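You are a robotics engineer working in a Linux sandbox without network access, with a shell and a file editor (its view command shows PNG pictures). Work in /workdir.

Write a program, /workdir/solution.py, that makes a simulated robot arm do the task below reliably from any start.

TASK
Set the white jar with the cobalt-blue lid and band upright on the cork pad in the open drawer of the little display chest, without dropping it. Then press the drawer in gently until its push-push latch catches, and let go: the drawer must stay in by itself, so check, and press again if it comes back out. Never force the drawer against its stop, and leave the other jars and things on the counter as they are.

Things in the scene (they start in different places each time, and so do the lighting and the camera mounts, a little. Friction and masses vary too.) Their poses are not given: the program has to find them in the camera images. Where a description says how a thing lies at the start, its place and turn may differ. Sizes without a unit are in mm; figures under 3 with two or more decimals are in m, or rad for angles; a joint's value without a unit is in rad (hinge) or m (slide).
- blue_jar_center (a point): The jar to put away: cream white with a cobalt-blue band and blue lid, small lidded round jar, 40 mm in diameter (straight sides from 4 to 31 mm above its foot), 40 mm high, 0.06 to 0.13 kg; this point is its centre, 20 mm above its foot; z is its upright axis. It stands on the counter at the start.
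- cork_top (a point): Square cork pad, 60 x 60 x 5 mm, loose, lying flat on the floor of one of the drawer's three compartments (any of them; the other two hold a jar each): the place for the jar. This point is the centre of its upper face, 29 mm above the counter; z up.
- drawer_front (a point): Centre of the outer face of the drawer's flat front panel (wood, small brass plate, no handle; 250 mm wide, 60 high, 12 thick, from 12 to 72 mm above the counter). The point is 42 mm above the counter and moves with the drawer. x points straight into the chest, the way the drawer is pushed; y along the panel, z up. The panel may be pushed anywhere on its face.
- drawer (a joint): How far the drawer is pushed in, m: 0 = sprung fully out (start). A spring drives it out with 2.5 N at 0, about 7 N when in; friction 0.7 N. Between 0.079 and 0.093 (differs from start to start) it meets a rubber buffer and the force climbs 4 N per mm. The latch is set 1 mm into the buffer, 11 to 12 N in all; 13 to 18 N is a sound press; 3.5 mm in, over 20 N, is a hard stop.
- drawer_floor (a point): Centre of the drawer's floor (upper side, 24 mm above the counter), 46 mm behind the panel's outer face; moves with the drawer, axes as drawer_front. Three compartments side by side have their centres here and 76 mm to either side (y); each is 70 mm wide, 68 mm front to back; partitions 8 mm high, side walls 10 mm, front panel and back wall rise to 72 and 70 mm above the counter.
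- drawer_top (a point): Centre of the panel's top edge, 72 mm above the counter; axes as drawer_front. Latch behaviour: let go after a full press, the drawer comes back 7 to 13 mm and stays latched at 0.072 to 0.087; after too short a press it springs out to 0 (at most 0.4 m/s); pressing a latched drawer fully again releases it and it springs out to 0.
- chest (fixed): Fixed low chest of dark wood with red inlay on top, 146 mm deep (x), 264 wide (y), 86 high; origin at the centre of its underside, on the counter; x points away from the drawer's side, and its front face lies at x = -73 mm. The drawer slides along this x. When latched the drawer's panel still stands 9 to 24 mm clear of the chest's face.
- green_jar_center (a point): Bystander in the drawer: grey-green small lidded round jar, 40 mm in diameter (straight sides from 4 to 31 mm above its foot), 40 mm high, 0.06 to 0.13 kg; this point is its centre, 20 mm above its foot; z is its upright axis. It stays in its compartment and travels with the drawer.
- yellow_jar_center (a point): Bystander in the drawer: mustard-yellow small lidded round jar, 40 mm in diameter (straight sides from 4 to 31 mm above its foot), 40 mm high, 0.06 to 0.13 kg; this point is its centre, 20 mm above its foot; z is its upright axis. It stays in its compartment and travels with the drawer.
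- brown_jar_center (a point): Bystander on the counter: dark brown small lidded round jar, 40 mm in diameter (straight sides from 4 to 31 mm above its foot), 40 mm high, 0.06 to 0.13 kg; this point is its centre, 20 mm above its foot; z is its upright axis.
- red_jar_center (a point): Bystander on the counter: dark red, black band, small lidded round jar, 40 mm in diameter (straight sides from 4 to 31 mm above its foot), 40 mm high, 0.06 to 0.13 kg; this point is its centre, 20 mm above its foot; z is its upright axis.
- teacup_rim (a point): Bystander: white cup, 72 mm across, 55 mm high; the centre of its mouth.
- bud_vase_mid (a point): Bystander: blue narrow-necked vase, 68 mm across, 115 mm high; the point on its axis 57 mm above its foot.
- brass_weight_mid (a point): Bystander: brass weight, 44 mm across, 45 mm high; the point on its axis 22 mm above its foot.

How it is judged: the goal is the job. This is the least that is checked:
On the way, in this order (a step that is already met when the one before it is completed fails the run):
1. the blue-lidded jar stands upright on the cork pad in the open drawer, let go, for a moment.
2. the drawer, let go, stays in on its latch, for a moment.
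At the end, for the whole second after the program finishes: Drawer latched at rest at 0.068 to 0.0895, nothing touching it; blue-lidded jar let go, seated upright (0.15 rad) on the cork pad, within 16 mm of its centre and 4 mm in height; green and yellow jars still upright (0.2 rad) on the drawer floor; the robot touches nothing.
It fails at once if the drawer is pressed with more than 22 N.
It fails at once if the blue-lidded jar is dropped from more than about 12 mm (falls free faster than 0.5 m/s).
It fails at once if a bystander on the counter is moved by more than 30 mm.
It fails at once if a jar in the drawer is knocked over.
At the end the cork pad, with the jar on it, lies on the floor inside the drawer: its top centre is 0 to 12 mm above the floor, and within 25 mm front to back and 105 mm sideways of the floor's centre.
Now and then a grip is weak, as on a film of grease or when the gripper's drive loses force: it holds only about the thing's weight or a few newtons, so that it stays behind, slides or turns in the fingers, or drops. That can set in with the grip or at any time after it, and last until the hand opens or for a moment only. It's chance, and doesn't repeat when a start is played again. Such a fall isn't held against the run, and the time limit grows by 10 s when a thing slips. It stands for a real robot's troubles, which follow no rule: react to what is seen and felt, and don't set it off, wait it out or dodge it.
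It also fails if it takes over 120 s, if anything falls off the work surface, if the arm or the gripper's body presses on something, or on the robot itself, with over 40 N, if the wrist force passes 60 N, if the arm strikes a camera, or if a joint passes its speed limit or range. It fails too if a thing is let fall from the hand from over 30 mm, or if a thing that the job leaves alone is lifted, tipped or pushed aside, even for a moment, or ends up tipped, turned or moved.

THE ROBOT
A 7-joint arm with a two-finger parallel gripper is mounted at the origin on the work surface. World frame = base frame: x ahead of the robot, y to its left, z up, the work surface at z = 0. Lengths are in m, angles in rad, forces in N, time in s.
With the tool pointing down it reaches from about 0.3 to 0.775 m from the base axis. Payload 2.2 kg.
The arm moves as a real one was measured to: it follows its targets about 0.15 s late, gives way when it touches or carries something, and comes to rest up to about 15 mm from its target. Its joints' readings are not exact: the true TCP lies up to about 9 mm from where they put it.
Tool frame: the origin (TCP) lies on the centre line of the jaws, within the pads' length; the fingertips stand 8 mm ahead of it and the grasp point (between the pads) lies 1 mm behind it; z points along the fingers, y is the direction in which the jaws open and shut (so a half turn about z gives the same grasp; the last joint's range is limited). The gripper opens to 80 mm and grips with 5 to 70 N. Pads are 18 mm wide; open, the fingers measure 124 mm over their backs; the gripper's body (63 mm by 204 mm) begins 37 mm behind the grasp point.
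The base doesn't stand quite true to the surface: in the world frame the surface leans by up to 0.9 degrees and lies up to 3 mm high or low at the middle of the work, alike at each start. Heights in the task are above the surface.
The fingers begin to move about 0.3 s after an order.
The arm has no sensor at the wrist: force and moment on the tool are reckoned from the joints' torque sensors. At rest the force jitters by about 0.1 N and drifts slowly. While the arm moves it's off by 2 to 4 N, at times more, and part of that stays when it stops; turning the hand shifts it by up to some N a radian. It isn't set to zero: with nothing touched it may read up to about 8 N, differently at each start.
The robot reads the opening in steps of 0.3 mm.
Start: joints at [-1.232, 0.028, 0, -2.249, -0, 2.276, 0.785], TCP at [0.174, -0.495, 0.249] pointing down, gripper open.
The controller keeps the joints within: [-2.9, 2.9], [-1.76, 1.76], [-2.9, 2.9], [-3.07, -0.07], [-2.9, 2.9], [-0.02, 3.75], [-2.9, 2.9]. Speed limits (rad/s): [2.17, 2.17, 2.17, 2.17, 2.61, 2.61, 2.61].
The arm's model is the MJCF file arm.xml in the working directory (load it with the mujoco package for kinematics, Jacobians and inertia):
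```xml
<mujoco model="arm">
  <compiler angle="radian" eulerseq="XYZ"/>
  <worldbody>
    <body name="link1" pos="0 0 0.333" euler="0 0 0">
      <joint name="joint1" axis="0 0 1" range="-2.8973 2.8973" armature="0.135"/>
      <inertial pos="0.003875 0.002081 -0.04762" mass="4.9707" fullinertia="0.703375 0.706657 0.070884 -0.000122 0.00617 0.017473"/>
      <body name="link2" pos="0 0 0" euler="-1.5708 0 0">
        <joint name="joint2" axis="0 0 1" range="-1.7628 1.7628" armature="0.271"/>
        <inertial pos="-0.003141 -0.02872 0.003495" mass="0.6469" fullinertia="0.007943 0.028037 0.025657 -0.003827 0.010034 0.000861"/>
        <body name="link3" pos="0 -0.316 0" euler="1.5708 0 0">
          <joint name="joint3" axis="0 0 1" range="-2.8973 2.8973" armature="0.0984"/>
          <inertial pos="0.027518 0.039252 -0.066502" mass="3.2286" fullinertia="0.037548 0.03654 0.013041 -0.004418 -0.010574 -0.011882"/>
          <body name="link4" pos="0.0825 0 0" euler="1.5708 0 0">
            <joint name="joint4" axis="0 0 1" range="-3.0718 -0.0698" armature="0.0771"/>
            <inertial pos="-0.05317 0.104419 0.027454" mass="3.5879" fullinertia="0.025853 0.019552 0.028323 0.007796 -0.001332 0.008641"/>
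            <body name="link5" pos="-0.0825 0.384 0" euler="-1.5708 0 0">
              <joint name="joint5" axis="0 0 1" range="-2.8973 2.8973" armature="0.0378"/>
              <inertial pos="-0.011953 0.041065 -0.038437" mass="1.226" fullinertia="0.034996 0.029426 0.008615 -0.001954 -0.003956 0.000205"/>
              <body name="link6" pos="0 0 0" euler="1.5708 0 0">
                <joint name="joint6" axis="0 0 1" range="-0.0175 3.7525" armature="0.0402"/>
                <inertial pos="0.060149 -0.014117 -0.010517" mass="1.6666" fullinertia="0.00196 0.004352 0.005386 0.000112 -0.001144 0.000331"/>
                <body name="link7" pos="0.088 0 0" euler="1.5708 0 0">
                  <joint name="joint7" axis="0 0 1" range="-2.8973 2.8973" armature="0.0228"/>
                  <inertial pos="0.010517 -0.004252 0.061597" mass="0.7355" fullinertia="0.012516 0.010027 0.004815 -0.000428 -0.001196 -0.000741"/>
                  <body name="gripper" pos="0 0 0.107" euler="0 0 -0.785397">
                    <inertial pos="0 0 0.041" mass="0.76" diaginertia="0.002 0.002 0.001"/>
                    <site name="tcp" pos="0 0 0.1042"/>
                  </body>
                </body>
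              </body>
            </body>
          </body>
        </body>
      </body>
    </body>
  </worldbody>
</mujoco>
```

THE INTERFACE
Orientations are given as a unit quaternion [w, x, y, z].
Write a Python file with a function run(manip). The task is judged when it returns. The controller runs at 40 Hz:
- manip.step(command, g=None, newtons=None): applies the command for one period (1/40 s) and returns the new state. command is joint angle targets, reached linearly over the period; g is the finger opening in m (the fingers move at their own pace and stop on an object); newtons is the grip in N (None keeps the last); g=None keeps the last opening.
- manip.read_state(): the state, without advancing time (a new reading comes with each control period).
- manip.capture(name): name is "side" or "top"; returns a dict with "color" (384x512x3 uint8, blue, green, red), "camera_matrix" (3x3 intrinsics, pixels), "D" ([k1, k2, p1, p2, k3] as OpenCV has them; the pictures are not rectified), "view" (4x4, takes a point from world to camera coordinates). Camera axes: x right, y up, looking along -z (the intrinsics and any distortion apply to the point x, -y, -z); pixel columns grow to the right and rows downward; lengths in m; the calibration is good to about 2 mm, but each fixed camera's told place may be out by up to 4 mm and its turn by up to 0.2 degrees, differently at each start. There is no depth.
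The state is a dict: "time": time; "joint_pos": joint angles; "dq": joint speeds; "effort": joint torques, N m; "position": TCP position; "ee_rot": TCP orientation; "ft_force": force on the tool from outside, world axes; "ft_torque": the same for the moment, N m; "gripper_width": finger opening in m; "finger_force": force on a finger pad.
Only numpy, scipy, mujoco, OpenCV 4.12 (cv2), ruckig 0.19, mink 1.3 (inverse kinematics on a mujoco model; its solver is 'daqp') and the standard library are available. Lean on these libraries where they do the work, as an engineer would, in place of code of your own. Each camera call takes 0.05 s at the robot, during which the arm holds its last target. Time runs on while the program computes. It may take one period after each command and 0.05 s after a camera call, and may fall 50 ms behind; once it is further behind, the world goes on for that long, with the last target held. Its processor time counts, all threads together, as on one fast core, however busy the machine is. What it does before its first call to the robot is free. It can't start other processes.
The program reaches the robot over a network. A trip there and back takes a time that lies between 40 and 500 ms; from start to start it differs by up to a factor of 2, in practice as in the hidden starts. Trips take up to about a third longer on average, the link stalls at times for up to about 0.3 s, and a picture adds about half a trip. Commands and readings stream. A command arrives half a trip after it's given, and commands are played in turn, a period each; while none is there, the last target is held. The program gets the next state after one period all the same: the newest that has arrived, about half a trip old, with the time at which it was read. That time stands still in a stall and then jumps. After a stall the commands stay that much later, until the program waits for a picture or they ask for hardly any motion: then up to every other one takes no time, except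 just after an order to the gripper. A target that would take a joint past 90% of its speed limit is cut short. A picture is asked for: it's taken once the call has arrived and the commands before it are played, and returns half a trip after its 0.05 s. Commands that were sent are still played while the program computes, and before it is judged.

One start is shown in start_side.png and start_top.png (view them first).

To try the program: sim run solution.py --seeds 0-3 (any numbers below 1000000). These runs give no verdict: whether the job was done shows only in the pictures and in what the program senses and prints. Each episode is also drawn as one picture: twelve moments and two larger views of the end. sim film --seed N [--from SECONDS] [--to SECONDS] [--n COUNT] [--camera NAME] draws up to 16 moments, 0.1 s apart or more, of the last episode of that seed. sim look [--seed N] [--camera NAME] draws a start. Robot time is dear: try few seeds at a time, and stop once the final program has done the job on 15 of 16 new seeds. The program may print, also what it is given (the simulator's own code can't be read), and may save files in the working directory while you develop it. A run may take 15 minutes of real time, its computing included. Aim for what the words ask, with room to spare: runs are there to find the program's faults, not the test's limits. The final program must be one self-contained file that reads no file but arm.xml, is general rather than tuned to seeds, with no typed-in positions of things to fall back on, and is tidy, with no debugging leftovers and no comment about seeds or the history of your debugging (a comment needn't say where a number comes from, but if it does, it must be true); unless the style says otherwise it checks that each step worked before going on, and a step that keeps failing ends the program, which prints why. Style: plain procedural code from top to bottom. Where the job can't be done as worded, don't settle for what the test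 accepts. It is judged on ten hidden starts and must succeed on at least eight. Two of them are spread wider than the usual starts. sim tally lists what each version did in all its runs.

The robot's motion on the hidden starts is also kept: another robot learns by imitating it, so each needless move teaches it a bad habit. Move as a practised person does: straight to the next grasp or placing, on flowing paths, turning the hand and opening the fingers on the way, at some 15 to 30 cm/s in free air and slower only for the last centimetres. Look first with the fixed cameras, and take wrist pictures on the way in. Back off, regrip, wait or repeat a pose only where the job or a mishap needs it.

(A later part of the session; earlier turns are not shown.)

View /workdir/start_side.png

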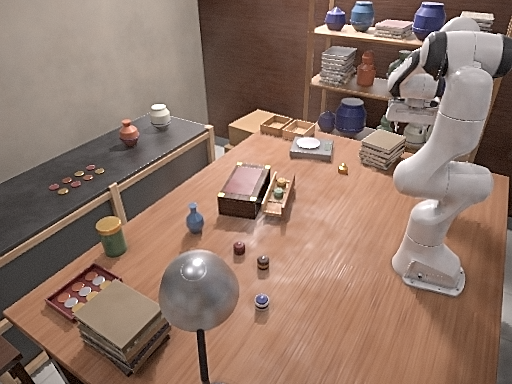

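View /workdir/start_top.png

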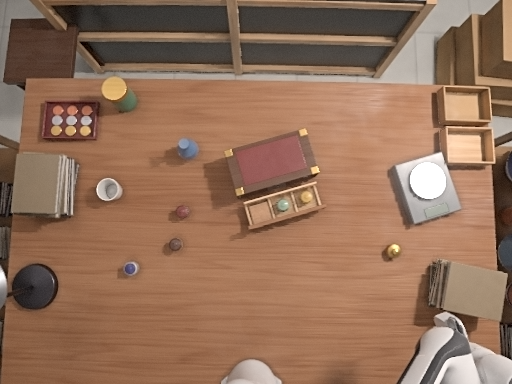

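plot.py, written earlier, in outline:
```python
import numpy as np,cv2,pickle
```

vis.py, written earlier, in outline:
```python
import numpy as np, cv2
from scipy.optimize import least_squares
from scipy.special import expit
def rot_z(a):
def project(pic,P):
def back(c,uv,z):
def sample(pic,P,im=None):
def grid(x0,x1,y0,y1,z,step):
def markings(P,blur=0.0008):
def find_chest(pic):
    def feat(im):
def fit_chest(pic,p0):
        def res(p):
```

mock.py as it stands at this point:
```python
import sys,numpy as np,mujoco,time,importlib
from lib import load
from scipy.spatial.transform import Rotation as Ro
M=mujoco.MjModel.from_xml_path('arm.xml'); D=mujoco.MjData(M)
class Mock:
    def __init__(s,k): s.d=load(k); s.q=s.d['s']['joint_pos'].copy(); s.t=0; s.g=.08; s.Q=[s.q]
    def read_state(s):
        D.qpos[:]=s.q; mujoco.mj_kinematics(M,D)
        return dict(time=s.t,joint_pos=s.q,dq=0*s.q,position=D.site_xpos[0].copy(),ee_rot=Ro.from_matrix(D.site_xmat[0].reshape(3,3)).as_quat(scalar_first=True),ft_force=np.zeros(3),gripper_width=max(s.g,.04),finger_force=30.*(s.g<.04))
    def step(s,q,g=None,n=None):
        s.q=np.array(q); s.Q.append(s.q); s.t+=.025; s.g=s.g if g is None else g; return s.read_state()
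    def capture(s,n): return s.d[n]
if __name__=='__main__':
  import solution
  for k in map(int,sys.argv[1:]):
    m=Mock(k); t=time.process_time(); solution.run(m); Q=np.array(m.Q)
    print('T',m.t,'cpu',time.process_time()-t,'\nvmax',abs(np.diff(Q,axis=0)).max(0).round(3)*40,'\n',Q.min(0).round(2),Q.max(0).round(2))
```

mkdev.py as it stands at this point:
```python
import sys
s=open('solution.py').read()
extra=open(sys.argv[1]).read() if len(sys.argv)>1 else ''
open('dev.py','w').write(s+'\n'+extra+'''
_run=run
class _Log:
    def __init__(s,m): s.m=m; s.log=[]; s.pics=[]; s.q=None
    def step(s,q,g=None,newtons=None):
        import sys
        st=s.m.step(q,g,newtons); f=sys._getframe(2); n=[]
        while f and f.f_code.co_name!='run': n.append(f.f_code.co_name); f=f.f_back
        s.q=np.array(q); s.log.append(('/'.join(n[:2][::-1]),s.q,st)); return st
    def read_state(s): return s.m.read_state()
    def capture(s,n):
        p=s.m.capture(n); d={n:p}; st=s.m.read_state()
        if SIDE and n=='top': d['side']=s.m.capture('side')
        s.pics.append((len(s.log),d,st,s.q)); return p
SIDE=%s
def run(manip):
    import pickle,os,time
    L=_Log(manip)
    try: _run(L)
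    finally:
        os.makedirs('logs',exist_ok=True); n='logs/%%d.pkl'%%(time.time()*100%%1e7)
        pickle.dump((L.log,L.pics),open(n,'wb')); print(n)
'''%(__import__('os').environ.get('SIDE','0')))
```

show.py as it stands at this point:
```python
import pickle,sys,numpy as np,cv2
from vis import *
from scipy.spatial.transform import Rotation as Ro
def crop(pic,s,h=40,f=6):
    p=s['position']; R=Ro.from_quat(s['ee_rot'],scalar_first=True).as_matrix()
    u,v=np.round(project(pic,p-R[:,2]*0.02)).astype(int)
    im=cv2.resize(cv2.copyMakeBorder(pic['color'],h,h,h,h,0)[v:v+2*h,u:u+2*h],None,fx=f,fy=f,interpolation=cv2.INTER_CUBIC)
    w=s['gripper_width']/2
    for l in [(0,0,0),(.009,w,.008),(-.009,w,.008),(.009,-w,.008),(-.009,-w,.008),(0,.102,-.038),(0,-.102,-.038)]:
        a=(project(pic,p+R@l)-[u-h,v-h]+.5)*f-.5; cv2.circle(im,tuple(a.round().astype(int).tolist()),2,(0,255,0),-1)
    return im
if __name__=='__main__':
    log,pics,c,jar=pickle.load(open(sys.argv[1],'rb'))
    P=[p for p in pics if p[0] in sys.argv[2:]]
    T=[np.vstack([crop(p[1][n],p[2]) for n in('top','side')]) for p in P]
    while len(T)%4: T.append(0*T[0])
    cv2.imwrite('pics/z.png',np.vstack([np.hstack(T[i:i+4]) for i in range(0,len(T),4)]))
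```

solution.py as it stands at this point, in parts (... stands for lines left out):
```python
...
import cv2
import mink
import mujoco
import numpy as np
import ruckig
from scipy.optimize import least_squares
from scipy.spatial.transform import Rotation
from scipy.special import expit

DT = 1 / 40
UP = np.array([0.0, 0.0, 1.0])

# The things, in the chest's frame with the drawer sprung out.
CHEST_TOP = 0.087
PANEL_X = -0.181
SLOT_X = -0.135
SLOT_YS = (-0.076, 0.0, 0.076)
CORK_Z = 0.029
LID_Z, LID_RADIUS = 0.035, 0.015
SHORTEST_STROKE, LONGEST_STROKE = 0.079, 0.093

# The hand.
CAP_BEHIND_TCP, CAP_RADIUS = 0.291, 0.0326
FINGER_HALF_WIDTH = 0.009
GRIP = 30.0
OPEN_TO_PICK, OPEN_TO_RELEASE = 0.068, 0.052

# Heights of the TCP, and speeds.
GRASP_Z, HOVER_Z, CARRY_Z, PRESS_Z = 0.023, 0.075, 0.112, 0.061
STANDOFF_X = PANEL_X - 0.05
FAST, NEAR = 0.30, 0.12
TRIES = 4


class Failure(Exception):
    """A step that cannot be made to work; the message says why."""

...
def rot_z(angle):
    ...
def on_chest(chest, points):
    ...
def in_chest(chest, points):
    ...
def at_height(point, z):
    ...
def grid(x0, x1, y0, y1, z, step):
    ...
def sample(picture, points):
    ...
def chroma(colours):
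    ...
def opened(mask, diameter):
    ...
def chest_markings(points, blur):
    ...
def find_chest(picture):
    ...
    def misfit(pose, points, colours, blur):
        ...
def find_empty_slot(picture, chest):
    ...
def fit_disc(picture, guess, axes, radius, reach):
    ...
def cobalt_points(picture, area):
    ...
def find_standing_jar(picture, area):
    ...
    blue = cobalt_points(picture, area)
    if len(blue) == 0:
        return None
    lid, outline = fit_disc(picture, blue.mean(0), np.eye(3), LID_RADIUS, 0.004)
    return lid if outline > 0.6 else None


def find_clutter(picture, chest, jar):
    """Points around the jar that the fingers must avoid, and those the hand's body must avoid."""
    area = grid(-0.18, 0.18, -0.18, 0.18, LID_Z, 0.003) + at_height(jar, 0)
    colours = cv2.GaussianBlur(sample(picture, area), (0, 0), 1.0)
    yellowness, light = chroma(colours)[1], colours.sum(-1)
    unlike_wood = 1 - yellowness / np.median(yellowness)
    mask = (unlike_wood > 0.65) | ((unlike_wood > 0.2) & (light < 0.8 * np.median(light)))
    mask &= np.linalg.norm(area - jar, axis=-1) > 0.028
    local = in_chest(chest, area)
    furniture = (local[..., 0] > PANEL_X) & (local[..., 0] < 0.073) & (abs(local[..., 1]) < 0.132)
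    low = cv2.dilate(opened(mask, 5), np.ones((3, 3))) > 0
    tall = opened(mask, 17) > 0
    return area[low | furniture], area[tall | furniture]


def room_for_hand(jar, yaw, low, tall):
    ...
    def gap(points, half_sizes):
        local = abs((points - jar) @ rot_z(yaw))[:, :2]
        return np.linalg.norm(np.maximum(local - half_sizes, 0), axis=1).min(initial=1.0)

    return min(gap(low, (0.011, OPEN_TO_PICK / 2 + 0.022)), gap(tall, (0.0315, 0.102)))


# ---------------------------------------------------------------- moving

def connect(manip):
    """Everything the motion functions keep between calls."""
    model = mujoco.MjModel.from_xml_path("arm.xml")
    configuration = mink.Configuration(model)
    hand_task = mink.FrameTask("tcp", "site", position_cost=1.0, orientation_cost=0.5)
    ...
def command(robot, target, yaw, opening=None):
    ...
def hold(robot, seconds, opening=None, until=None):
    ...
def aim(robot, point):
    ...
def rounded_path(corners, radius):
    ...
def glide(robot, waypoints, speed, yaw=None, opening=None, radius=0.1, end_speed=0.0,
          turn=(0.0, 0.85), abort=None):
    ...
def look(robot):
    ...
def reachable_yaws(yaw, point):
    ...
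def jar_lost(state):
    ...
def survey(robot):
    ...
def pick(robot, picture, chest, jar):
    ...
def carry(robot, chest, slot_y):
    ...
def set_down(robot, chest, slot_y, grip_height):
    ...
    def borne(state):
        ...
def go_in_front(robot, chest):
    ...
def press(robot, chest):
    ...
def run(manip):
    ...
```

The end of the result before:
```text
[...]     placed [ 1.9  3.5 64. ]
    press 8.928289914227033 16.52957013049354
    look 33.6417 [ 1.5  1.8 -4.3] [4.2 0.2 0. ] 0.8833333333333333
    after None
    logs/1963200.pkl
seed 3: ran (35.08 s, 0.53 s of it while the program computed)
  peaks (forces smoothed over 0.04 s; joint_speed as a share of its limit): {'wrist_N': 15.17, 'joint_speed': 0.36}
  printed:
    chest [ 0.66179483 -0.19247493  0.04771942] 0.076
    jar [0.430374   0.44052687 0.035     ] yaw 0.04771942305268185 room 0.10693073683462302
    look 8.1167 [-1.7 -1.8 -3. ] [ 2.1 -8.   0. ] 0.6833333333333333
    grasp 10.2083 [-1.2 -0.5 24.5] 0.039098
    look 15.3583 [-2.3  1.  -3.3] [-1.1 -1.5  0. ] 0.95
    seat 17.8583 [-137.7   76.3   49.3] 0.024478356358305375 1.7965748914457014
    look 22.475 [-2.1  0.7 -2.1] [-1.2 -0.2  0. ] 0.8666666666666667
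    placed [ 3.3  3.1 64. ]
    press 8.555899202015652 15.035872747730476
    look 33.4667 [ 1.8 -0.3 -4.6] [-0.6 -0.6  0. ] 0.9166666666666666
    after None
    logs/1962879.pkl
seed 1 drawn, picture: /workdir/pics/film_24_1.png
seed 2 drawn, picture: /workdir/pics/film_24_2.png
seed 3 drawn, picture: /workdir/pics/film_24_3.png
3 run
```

```bash
cd /workdir; cat > pl.py <<'E'
from plot import *
import sys,solution as S
def get(f):
    log,pics=pickle.load(open(f,'rb')); c=S.find_chest(pics[0][1]['top'])
    g=lambda k:np.array([l[2][k] for l in log]); qc=np.array([l[1] for l in log]); pc=np.array([fk(q)[0] for q in qc])
    return dict(log=log,pics=pics,c=c,t=g('time'),pc=S.in_chest(c,pc)*1e3,p=S.in_chest(c,g('position'))*1e3,F=g('ft_force')@rot_z(c[2]),w=g('gripper_width')*1e3,ff=g('finger_force'),tag=[l[0] for l in log],qc=qc,q=g('joint_pos'))
if __name__=='__main__':
    P=[]
    for f in sys.argv[1:]:
        d=get(f); n=np.arange(len(d['t']))/40; tag=d['tag']; mk=[(n[i],tag[i].replace('/glide','').replace('/hold','.h')[:8]) for i in range(1,len(n)) if tag[i]!=tag[i-1]]
        P+=[panel(n,d['F'],f+' F',H=300,marks=mk),panel(n,np.c_[np.clip(d['p']-d['pc'],-25,25),d['w']/4,d['p'][:,2]/5],'p-pc, w/4, z/5',H=300)]
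    cv2.imwrite('pics/z.png',np.vstack(P))
E
python pl.py logs/1962350.pkl logs/1963200.pkl logs/1962879.pkl
```

View /workdir/pics/z.png

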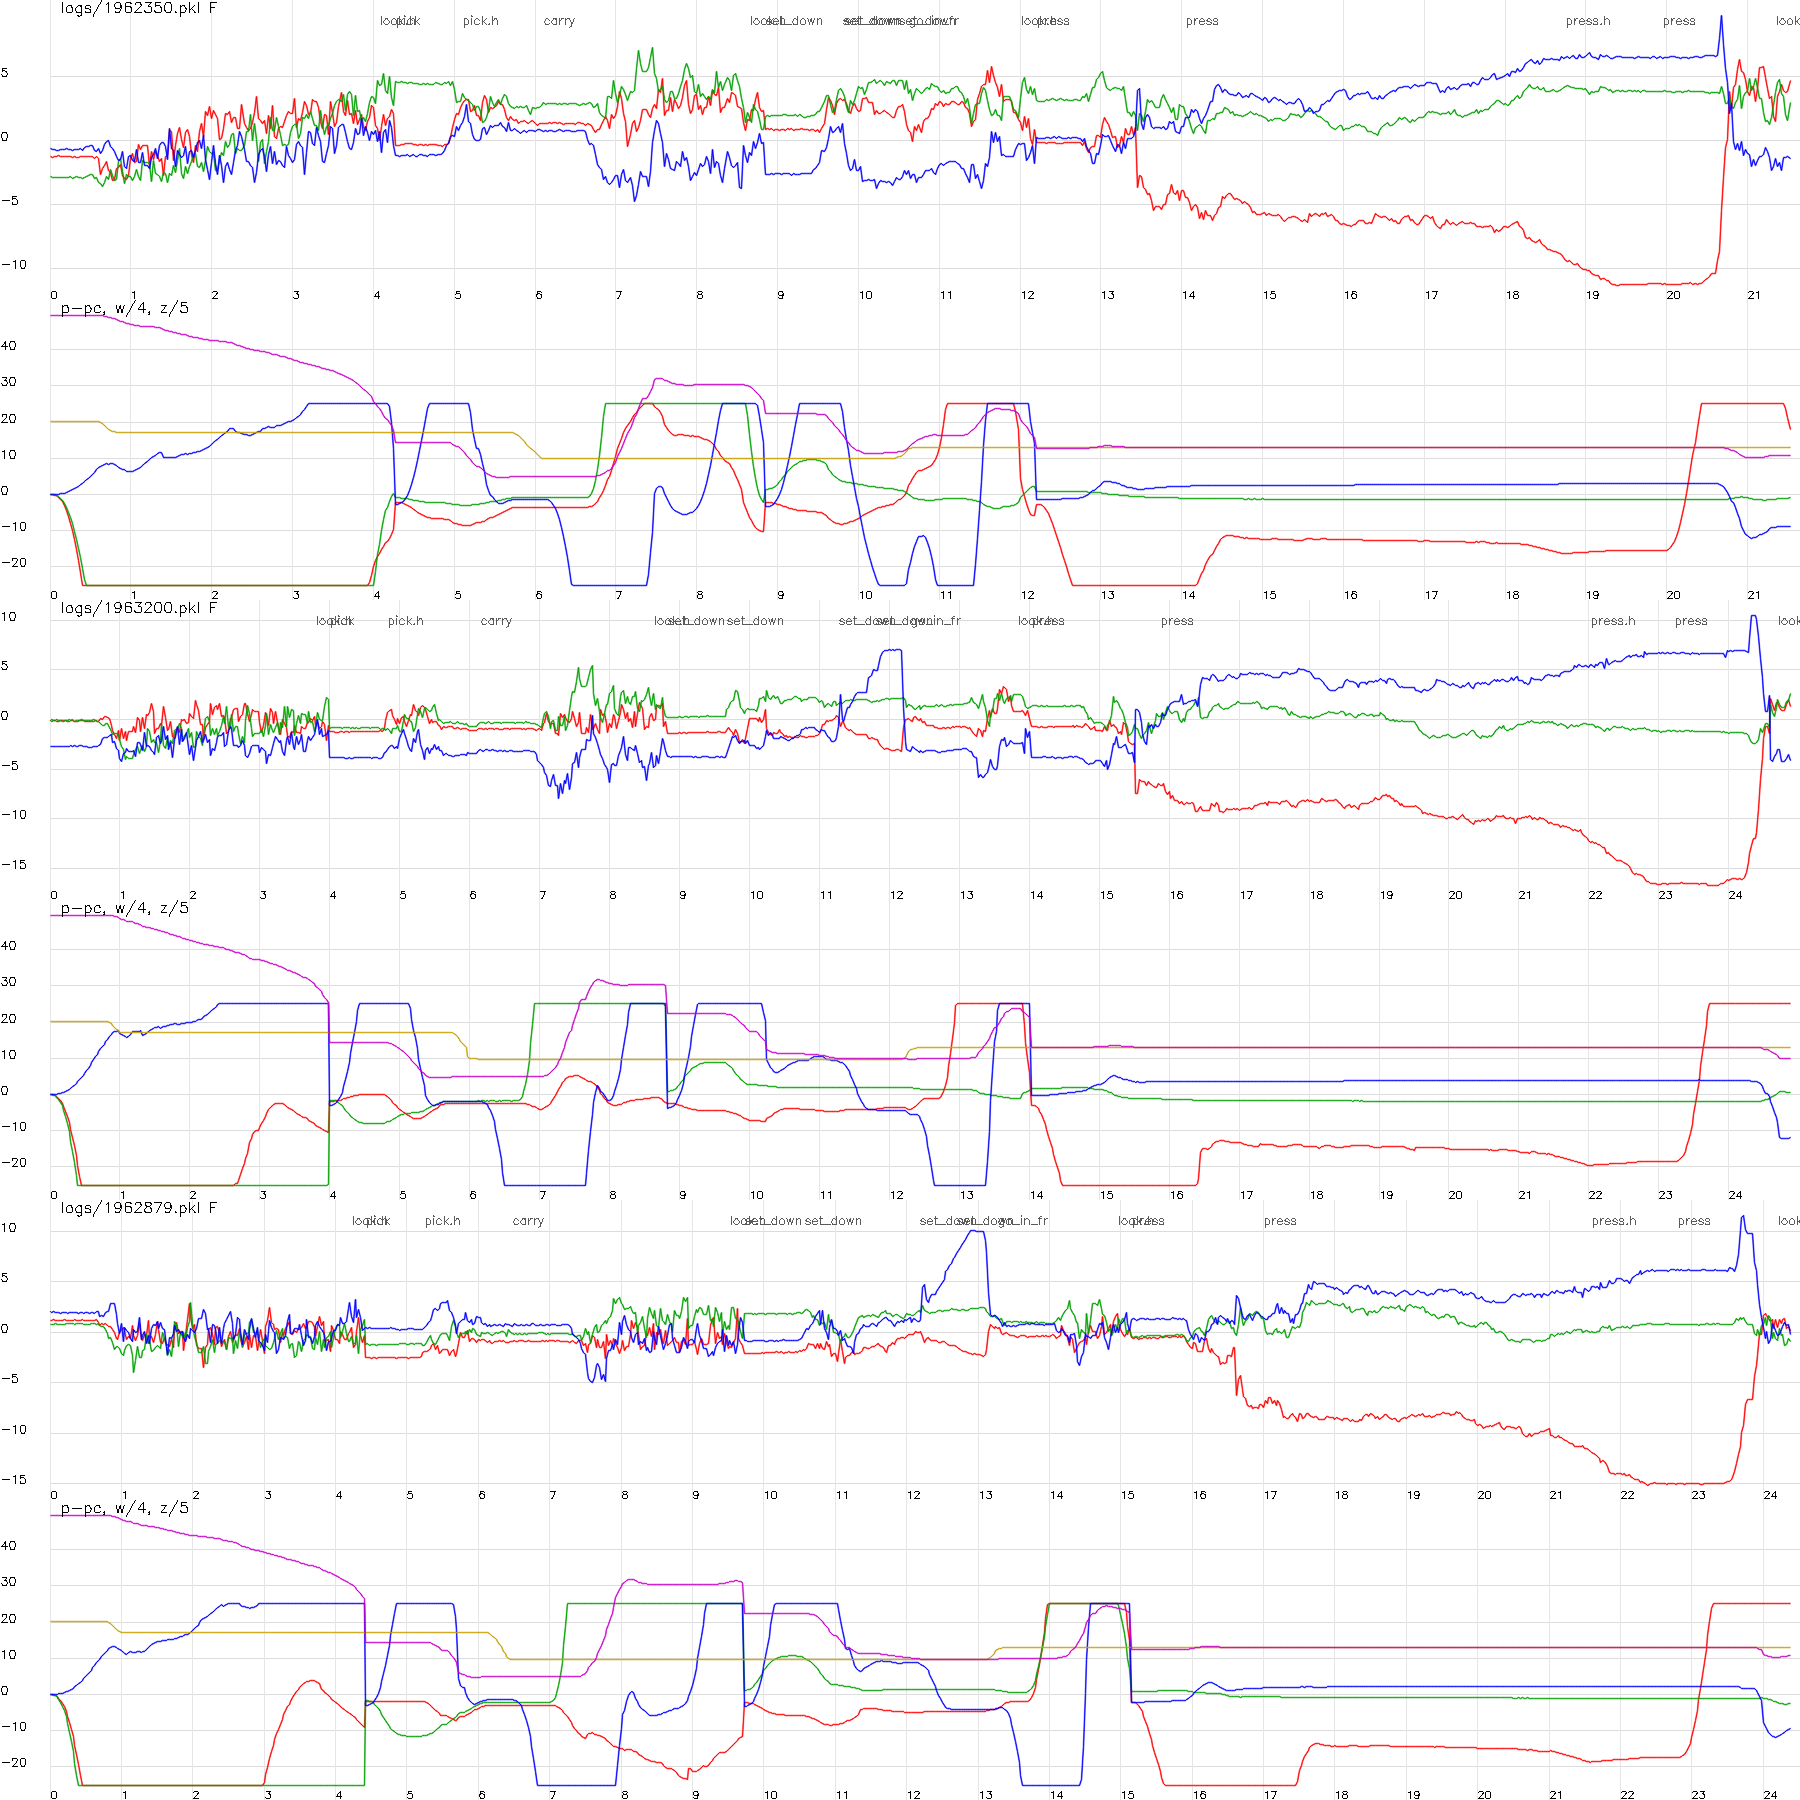

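```bash
cd /workdir; cat > an.py <<'E'
from pl import *
import vis,show
np.set_printoptions(suppress=True,precision=1,linewidth=170)
def ray(pic,p):
    o=np.linalg.inv(pic['view'])[:3,3]; d=p-o; return o,d/np.linalg.norm(d)
def tri(a,b):
    s=np.linalg.lstsq(np.c_[a[1],-b[1]],b[0]-a[0],rcond=None)[0]; return a[0]+s[0]*a[1], b[0]+s[1]*b[1]-a[0]-s[0]*a[1]
T=[]
for f in sys.argv[1:]:
    d=get(f); c=d['c']; P=d['pics']; print(f,c)
    if 'side' in P[0][1]:
        cs=vis.fit_chest(P[0][1]['side'],c); p,gap=tri(ray(P[0][1]['top'],np.r_[c[:2],.087]),ray(P[0][1]['side'],np.r_[cs[:2],.087])); print(' chest z',p[2]*1e3,gap*1e3)
        row=[]
        for i,pp,s,q in P[1:5]:
            R=Ro.from_quat(s['ee_rot'],scalar_first=True).as_matrix(); e=s['position']-.291*R[:,2]
            a,oa=S.fit_disc(pp['top'],e,R,.0326,.02); b,ob=S.fit_disc(pp['side'],e,R,.0326,.026)
            p,gap=tri(ray(pp['top'],a),ray(pp['side'],b)); print('  cap',(p-e)*1e3,gap*1e3,round(oa,2),round(ob,2),'pitch',R[:2,2]@rot_z(c[2])[:2,:2]*1e3)
            row.append(show.crop(pp['side'],s))
        T.append(np.hstack(row))
    tag=d['tag']
    i=[k for k in range(1,len(tag)) if d['w'][k]>42 and d['w'][k-1]<=42]; 
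    for k in i: print('  release',d['p'][k-3],d['p'][k+8])
if T: cv2.imwrite('pics/z.png',np.vstack(T))
E
python an.py logs/1962350.pkl logs/1963200.pkl logs/1962879.pkl
```

View /workdir/pics/z.png

```text
logs/1962350.pkl [0.7 0.  0.3]
 chest z 89.38288127580374 [-1.3 -0.7 -0.4]
  cap [ -1.1   4.2 -11.1] [3.9 2.2 1.4] 0.7 0.28 pitch [-12.9   1. ]
  cap [ -4.1   4.2 -10. ] [8.2 4.3 1.7] 0.98 0.2 pitch [-11.7   1.1]
  cap [-4.6  4.5 -4.5] [2.2 1.  0.2] 0.93 0.25 pitch [-12.7   2.9]
  cap [-4.   4.8 -2.9] [5.  2.4 0.4] 0.98 0.33 pitch [-18.8   6.8]
  release [-130.7   -5.4   57.8] [-122.7   -8.    72.2]
logs/1963200.pkl [ 0.6 -0.1 -0. ]
 chest z 80.73377070076492 [4.4 2.3 0.5]
  cap [  4.2  -0.9 -11.2] [6.1 3.4 1.6] 0.78 0.37 pitch [-14.1  -4.2]
  cap [ 2.6 -0.2 -6.9] [3.8 1.8 0.1] 0.92 0.37 pitch [-15.4   1.1]
  cap [ 1.9 -0.2 -6.8] [ 6.5  2.9 -0.6] 0.83 0.27 pitch [-14.4   2. ]
  cap [ 3.8 -0.7 -9.7] [ 5.6  2.5 -0.5] 0.88 0.18 pitch [-20.2   4.1]
  release [-138.4    0.3   49.5] [-136.6    0.    49.6]
logs/1962879.pkl [ 0.7 -0.2  0. ]
 chest z 81.74067990478373 [3.7 2.  0.4]
  cap [ 2.3 -2.8 -9.7] [0.5 0.3 0.2] 0.62 0.27 pitch [-13.2  -4.7]
  cap [-0.6 -2.1 -5.1] [5.8 3.  0.3] 0.95 0.25 pitch [-13.  -0.]
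  cap [-1.2 -0.5 -1.4] [15.4  7.2 -1.5] 0.87 0.18 pitch [-11.4   4.9]
  cap [-0.7  2.5 14.5] [ 9.6  4.5 -0.9] 0.9 0.3 pitch [-18.1   8.7]
  release [-136.    77.7   48.5] [-133.7   77.    49.8]
```

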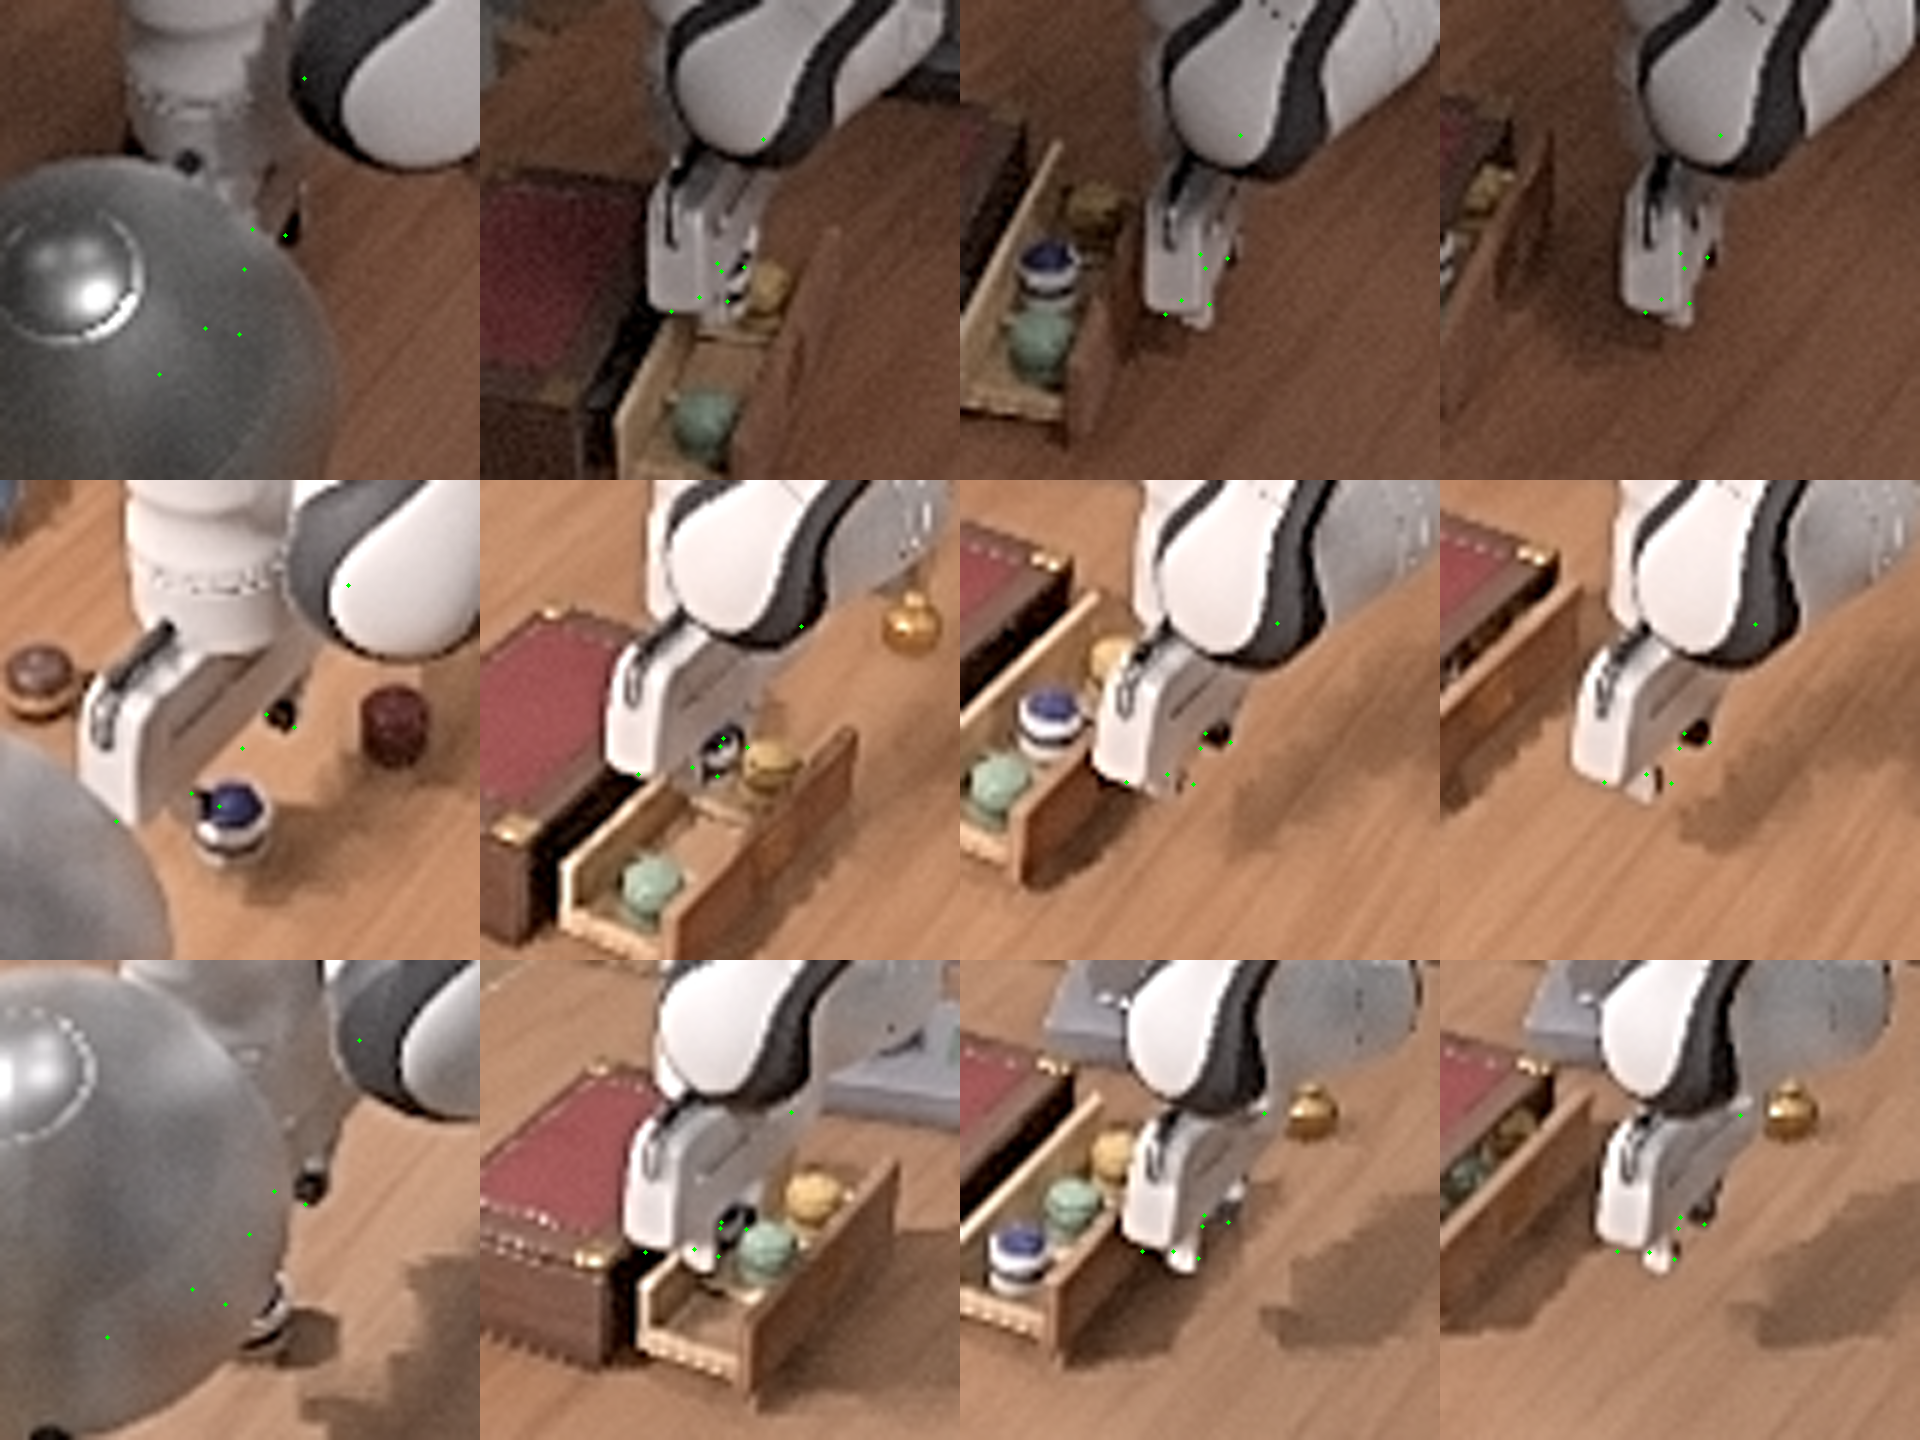

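```bash
cd /workdir; python - <<'E'
s=open('solution.py').read()
def rep(a,b):
    global s
    assert s.count(a)==1,a
    s=s.replace(a,b)
rep('CAP_BEHIND_TCP, CAP_RADIUS = 0.291, 0.0326','CAP_BEHIND_TCP, CAP_RADIUS = 0.285, 0.0328')
rep('GRASP_Z, HOVER_Z, CARRY_Z, PRESS_Z = 0.023, 0.075, 0.112, 0.061','GRASP_Z, HOVER_Z, OVER_DRAWER_Z, CARRY_Z, PRESS_Z = 0.023, 0.075, 0.110, 0.135, 0.061')
a=s.index('def find_clutter'); b=s.index('# ---------------------------------------------------------------- moving')
s=s[:a]+'''def drawer_is_out(picture, chest):
    """Whether the blue or the green jar shows where only the open drawer can have it."""
    outside = on_chest(chest, grid(PANEL_X + 0.012, -0.11, -0.11, 0.11, 0.06, 0.003))
    redness, yellowness = chroma(sample(picture, outside))
    green = opened((redness < -0.03) & (yellowness > 0.06), 5)
    return green.any() or len(cobalt_points(picture, outside)) > 0


def find_clutter(picture, chest, jar):
    """Points of all that stands on the counter but the jar, and those of the taller things."""
    area = grid(*COUNTER, LID_Z, 0.003)
    colours = cv2.GaussianBlur(sample(picture, area), (0, 0), 1.0)
    yellowness, light = chroma(colours)[1], colours.mean(-1).astype("u1")
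    unlike_wood = 1 - yellowness / np.median(yellowness)
    mask = (abs(unlike_wood) > 0.65) | ((unlike_wood > 0.2) & (light < 0.8 * cv2.medianBlur(light, 61)))
    mask &= np.linalg.norm(area - jar, axis=-1) > 0.028
    local = in_chest(chest, area)
    furniture = (local[..., 0] > PANEL_X) & (local[..., 0] < 0.073) & (abs(local[..., 1]) < 0.132)
    everything = (cv2.dilate(opened(mask, 5), np.ones((3, 3))) > 0) | furniture
    tall = (opened(mask, 17) > 0) | furniture
    return area[::2, ::2][everything[::2, ::2]], area[::2, ::2][tall[::2, ::2]]


def gap_to_box(points, centre, yaw, half_sizes):
    """The least distance, seen from above, from some points to a rectangle."""
    local = abs((points - centre) @ rot_z(yaw))[:, :2]
    return np.linalg.norm(np.maximum(local - half_sizes, 0), axis=1).min(initial=1.0)


def room_for_hand(clutter, jar, yaw):
    """The least gap that the open fingers and the hand's body leave to the clutter."""
    everything, tall = clutter
    return min(gap_to_box(everything, jar, yaw, (0.011, OPEN_TO_PICK / 2 + 0.022)),
               gap_to_box(tall, jar, yaw, (0.0315, 0.102)))


'''+s[b:]
rep('''# The things, in''','''COUNTER = (0.12, 0.84, -0.6, 0.6)  # the part that is searched: x from, x to, y from, y to

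# The things, in''')
a=s.index('def pick(')
s=s[:a]+'''def grasp_yaw(clutter, chest, jar):
    """A turn of the hand that leaves room around the jar and is near the one for the drawer."""
    clutter = [points[np.linalg.norm(points - jar, axis=1) < 0.15] for points in clutter]
    yaws = np.concatenate([reachable_yaws(chest[2] + turn, jar) for turn in np.radians(range(0, 180, 5))])
    return max(yaws, key=lambda yaw: min(room_for_hand(clutter, jar, yaw), 0.02) - 0.004 * abs(yaw - chest[2]))


def swing_to(robot, point, yaw, opening=None):
    """Travel above the things, in an arc around the base, and come down to a point."""
    above = at_height(point, max(point[2], 0.15))
    middle = (robot["target"] + above) / 2
    reach = min(np.linalg.norm(robot["target"][:2]), np.linalg.norm(point[:2]))
    middle[:2] *= max(1.0, reach / np.linalg.norm(middle[:2]))
    lift = [at_height(robot["target"], 0.15)] if robot["target"][2] < 0.1 else []
    glide(robot, [*lift, middle, above, point], FAST, yaw, opening, radius=0.25, turn=(0.25 * len(lift), 0.85))


def pick(robot, jar, yaw, floor=0.0, opening=OPEN_TO_PICK):
    """Take hold of the jar; returns the TCP's height above its foot, or None if it is not held."""
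    swing_to(robot, at_height(jar, floor + HOVER_Z), yaw, opening)
    look(robot)
    grasp = aim(robot, at_height(jar, floor + GRASP_Z))
    glide(robot, [grasp + 0.035 * UP, grasp], NEAR)
    for _ in range(TRIES):
        hold(robot, 2.0, 0.0, until=lambda state: state["finger_force"] > GRIP / 2 or jar_lost(state))
        print("grasp", robot["state"]["time"], ((robot["state"]["position"]+robot["bias"]-at_height(jar,0))*1e3).round(1), robot["state"]["gripper_width"], robot["state"]["finger_force"])
        if jar_lost(robot["state"]):
            break
        if robot["state"]["finger_force"] > GRIP / 2:
            return robot["state"]["position"][2] - floor
        let_go(robot, opening)
    return None


def let_go(robot, opening):
    if not hold(robot, 3.0, opening, until=lambda state: state["gripper_width"] > opening - 0.005):
        raise Failure("the fingers do not open")


def carry(robot, point, yaw):
    """Lift the jar and bring it to a point; says whether it is still in the hand."""
    waypoints = [at_height(robot["target"], CARRY_Z), at_height(point, CARRY_Z), point]
    if not glide(robot, waypoints, FAST, yaw, radius=0.06, turn=(0.2, 0.9), abort=jar_lost):
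        return False
    look(robot)
    return not jar_lost(robot["state"])


def set_down(robot, point):
    """Lower the TCP to about a point, until the jar is borne; says whether it was held till then."""
    free = robot["state"]["ft_force"][2]
    seat = aim(robot, point)
    if not glide(robot, [seat + 0.045 * UP, seat - 0.002 * UP], NEAR, end_speed=CREEP, abort=jar_lost):
        return False
    forces = []
    while robot["target"][2] > seat[2] - 0.018 and not jar_lost(robot["state"]):
        command(robot, robot["target"] - CREEP * DT * UP, robot["yaw"])
        if robot["state"]["position"][2] < point[2] + 0.012:
            forces.append(robot["state"]["ft_force"][2] - free)
            if len(forces) >= 4 and min(forces[-4:]) > 3.5:
                break
    print("seat", robot["state"]["time"], ((robot["state"]["position"]+robot["bias"]-point)*1e3).round(1), (robot["target"]-seat)[2], forces[-1:])
    return not jar_lost(robot["state"])


def go_in_front(robot, chest):
    """Lift the fingers out of the drawer and bring them in front of its panel."""
    front = aim(robot, on_chest(chest, [STANDOFF_X, 0, PRESS_Z]))
    yaw = min(reachable_yaws(chest[2], front), key=lambda a: abs(a - robot["yaw"]))
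    glide(robot, [at_height(robot["target"], 0.12), at_height(front, 0.12), front], 0.2, yaw,
          radius=0.04, turn=(0.35, 1.0))


def put_jar_away(robot, picture, chest, slot_y):
    """Set the jar on the pad, fetching it again if it gets away; ends in front of the panel."""
    pad = on_chest(chest, [SLOT_X, slot_y, CORK_Z])
    counter = grid(*COUNTER, LID_Z, 0.003)
    compartment = on_chest(chest, grid(SLOT_X - 0.033, SLOT_X + 0.033, slot_y - 0.036, slot_y + 0.036,
                                       CORK_Z + LID_Z, 0.003))
    jar = find_standing_jar(picture, counter)
    if jar is None:
        raise Failure("no jar with a blue lid stands on the counter")
    clutter = find_clutter(picture, chest, jar)
    for _ in range(TRIES):
        grip_height = pick(robot, jar, grasp_yaw(clutter, chest, jar))
        yaw = min(reachable_yaws(chest[2], pad), key=lambda a: abs(a - robot["yaw"]))
        if grip_height and carry(robot, at_height(pad, OVER_DRAWER_Z), yaw):
            set_down(robot, pad + grip_height * UP)
            let_go(robot, OPEN_TO_RELEASE)
            go_in_front(robot, chest)
            picture = look(robot)
            lid = find_standing_jar(picture, compartment)
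            print("placed", None if lid is None else ((lid - pad) @ rot_z(chest[2]) * 1e3).round(1))
            if lid is not None:
                return
        print("LOST", robot["state"]["time"])
        swing_to(robot, np.array([0.25, -0.3, 0.2]), -0.8, OPEN_TO_PICK)
        picture = look(robot)
        jar = find_standing_jar(picture, counter)
        if jar is None:
            raise Failure("lost")
    raise Failure("the jar could not be set on the pad")


def press(robot, chest, extra_force):
    """Push the drawer home and into its buffer until the force has risen so much, then draw back."""
    inward = rot_z(chest[2])[:, 0]
    stroke = inward + 0.06 * UP  # the soft arm dips as it pushes, so it is aimed uphill
    touch = aim(robot, on_chest(chest, [PANEL_X - FINGER_HALF_WIDTH, 0, PRESS_Z]))
    glide(robot, [touch + SHORTEST_STROKE * stroke], 0.08, end_speed=CREEP)

    # The force reading has an offset that wanders, so the buffer is told by the rise over what
    # was read a little further out.  Readings are late: the push slows down as the force climbs.
    depths, forces, rise = [], [], 0.0
    while rise < extra_force and (robot["target"] - touch) @ inward < LONGEST_STROKE + 0.028:
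        speed = CREEP * np.clip((extra_force - rise) / 4, 0.4, 1.0)
        before = robot["state"]["time"]
        command(robot, robot["target"] + speed * DT * stroke, robot["yaw"])
        state = robot["state"]
        depths.append(state["position"] @ inward)
        forces.append(-state["ft_force"] @ inward)
        behind = depths[-1] - np.array(depths)
        on_spring = np.array(forces)[(behind > 0.004) & (behind < 0.016)]
        rise = np.mean(forces[-3:]) - np.median(on_spring) if len(on_spring) >= 4 else 0.0
    hold(robot, 0.3)
    print("press", round(rise, 1), round((robot["target"] - touch) @ inward, 4), np.median(on_spring))
    glide(robot, [aim(robot, on_chest(chest, [STANDOFF_X, 0, PRESS_Z + 0.015]))], 0.15)


def latch_drawer(robot, chest):
    """Press until the drawer stays in, a little more firmly after each miss."""
    for attempt in range(TRIES):
        press(robot, chest, 5.5 + 0.7 * attempt)
        if not drawer_is_out(look(robot), chest):
            return
        print("The drawer came back out.")
    raise Failure("the drawer does not stay in")


def run(manip):
    cv2.setNumThreads(1)
    robot = connect(manip)
    try:
        picture, chest, slot_y = survey(robot)
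        put_jar_away(robot, picture, chest, slot_y)
        latch_drawer(robot, chest)
        print("Done: the jar is on the pad and the drawer is latched.")
    except Failure as failure:
        print("Stopped:", failure)
'''
rep('FAST, NEAR = 0.30, 0.12','FAST, NEAR, CREEP = 0.30, 0.12, 0.008')
open('solution.py','w').write(s)
E
python mock.py 1 2>&1 | tail -12; python mkdev.py;  sim run dev.py --seeds 4-9
```

```text
look 46.62499999999842 [ 0.  0. -0.] [4.6 3.2 0. ] 0.21666666666666667
grasp 47.49999999999837 [-0. -0. 23.] 0.04 30.0
look 50.14999999999822 [ 0. -0. -0.] [ 19.8 -11.3   0. ] 0.16666666666666666
seat 53.074999999998056 [ -0.    0.  -18.2] -0.018199999999999904 [np.float64(0.0)]
look 54.89999999999795 [ 0. -0. -0.] [10.  15.1  0. ] 0.13333333333333333
placed None
LOST 54.89999999999795
look 57.24999999999782 [-0.  0.  0.] [-3.2 12.3  0. ] 0.21666666666666667
Stopped: the jar could not be set on the pad
T 57.24999999999782 cpu 2.4026011919999997 
vmax [0.88 0.72 0.   0.84 0.   0.52 1.16] 
 [-1.23 -0.38 -0.   -2.88 -0.    2.28  0.31] [ 0.66  0.71  0.   -1.89  0.    2.78  1.18]
seed 4: ran (25.43 s, 0.3 s of it while the program computed)
  peaks (forces smoothed over 0.04 s; joint_speed as a share of its limit): {'wrist_N': 14.16, 'joint_speed': 0.34}
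  printed:
    look 5.0917 [-3.1 -1.5 -1.3] [-3.7 -4.2  0. ] 0.8166666666666667
    grasp 6.9833 [ 0.5  0.5 22.3] 0.039444 29.7880120575428
    look 9.775 [-2.6  1.  -3.3] [-3.6 -1.8  0. ] 0.95
    seat 12.25 [-1.3 -1.1 -2.4] -0.014599999999999926 [np.float64(4.759761386290712)]
    look 15.45 [-2.5  0.7 -1.5] [-4.5 -0.7  0. ] 0.95
    placed [-2.4  3.7 35. ]
    press 5.5 0.1091 7.080559808344249
    look 23.8667 [ 1.4  0.8 -4. ] [-3.4 -0.9  0. ] 0.9666666666666667
    Done: the jar is on the pad and the drawer is latched.
    logs/1986168.pkl
seed 5: ran (27.77 s, 0.62 s of it while the program computed)
  peaks (forces smoothed over 0.04 s; joint_speed as a share of its limit): {'wrist_N': 14.27, 'joint_speed': 0.3}
  printed:
    look 5.9 [-2.2 -1.3 -2.8] [-0.5 -4.2  0. ] 0.7166666666666667
    grasp 7.9083 [-0.5 -0.1 23.9] 0.039098 29.99392899506347
    look 11.3583 [-2.8  1.5 -2.6] [-3.9  0.8  0. ] 0.85
    seat 13.4833 [-1.1  0.1 -3.6] -0.01219999999999994 [np.float64(3.510354776931707)]
    look 16.9333 [-2.4  0.9 -1.6] [-3.2  0.9  0. ] 0.8833333333333333
    placed [ 2.8  4.5 35. ]
    press 5.6 0.1146 8.21285769536204
    look 26.2583 [ 1.8  0.7 -4.1] [-2.2  0.7  0. ] 0.9
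    Done: the jar is on the pad and the drawer is latched.
    logs/1986796.pkl
seed 6: ran (27.97 s, 0.9 s of it while the program computed)
  peaks (forces smoothed over 0.04 s; joint_speed as a share of its limit): {'wrist_N': 13.59, 'joint_speed': 0.38}
  printed:
    look 5.3917 [-2.5 -1.6 -2.6] [-4.7 -5.8  0. ] 0.6666666666666666
    grasp 7.275 [-0.3 -0.3 23.8] 0.039444 29.994113340508193
    look 11.2917 [-1.8  1.6 -2.7] [-1.9  0.6  0. ] 0.7166666666666667
    seat 13.8083 [-1.9  0.8 -4.9] -0.015199999999999922 [np.float64(4.24256552861972)]
    look 17.05 [-2.7  1.6 -1.2] [-2.5  0.5  0. ] 0.7666666666666667
    placed [ 3.1  3.8 35. ]
    press 5.6 0.111 13.894545056152866
    look 25.825 [ 1.2 -2.1 -4.7] [-2.2 -0.4  0. ] 0.8333333333333334
    Done: the jar is on the pad and the drawer is latched.
    logs/1986647.pkl
seed 7: ran (27.32 s, 0.7 s of it while the program computed)
  peaks (forces smoothed over 0.04 s; joint_speed as a share of its limit): {'wrist_N': 14.79, 'joint_speed': 0.37}
  printed:
    look 5.0083 [-2.2 -1.2 -3. ] [-3.4 -4.9  0. ] 0.9166666666666666
    grasp 7.1083 [-0.5 -0.3 24.4] 0.039444 29.99048181460239
    look 10.1833 [-0.8  0.7 -4. ] [-3.8 -1.7  0. ] 0.95
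    seat 12.8167 [-3.6 -0.6 -1.1] -0.016599999999999913 [np.float64(4.086217744659146)]
    look 16.8 [-2.8  0.6 -1.7] [-3.7 -2.8  0. ] 0.9666666666666667
    placed [-3.7  2.  35. ]
    press 5.5 0.1053 8.959828053234203
    look 25.25 [ 1.3 -1.9 -4. ] [-2.5 -3.   0. ] 0.9833333333333333
    Done: the jar is on the pad and the drawer is latched.
    logs/1986555.pkl
seed 8: ran (28.75 s, 0.28 s of it while the program computed)
  peaks (forces smoothed over 0.04 s; joint_speed as a share of its limit): {'wrist_N': 15.46, 'joint_speed': 0.34}
  printed:
    look 5.7833 [-2.  -1.3 -2.8] [ 0.2 -5.9  0. ] 0.8666666666666667
    grasp 7.825 [-0.5  0.2 23.7] 0.039098 30.003137066960335
    look 11.475 [-1.   0.9 -3.7] [-1.7 -1.7  0. ] 0.8833333333333333
    seat 13.9917 [-3.4 -0.2 -2.8] -0.015199999999999922 [np.float64(4.0876288275490165)]
    look 17.6 [-2.7  0.5 -1.7] [-1.3 -1.6  0. ] 0.8333333333333334
    placed [-1.2  6.  35. ]
    press 5.6 0.1152 3.8539181996251193
    look 27.1417 [ 2.3  0.1 -4.7] [-0.1 -2.2  0. ] 0.9
    Done: the jar is on the pad and the drawer is latched.
    logs/1990224.pkl
seed 9: ran (27.04 s, 0.28 s of it while the program computed)
  peaks (forces smoothed over 0.04 s; joint_speed as a share of its limit): {'wrist_N': 14.49, 'joint_speed': 0.36}
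  printed:
    look 5.4 [-2.1 -1.4 -2.7] [ 4.6 -2.5  0. ] 0.65
    grasp 7.2583 [-0.7 -0.3 24.1] 0.039098 28.7083533173427
    look 10.9583 [-2.4  1.7 -2.8] [2.5 2.2 0. ] 0.8833333333333333
    seat 13.4083 [-1.1  0.7 -4.6] -0.014599999999999926 [np.float64(4.594394159290418)]
    look 16.7833 [-1.6  0.9 -2.6] [3.1 3.6 0. ] 0.7833333333333333
    placed [ 3.1  4.9 35. ]
    press 5.6 0.1108 10.83179219380636
    look 25.5167 [ 1.1 -1.8 -4.6] [3.8 2.7 0. ] 0.6666666666666666
    Done: the jar is on the pad and the drawer is latched.
    logs/1990174.pkl
seed 4 drawn, picture: /workdir/pics/film_30_4.png
seed 5 drawn, picture: /workdir/pics/film_30_5.png
seed 6 drawn, picture: /workdir/pics/film_30_6.png
seed 7 drawn, picture: /workdir/pics/film_30_7.png
seed 8 drawn, picture: /workdir/pics/film_30_8.png
seed 9 drawn, picture: /workdir/pics/film_30_9.png
6 run
```

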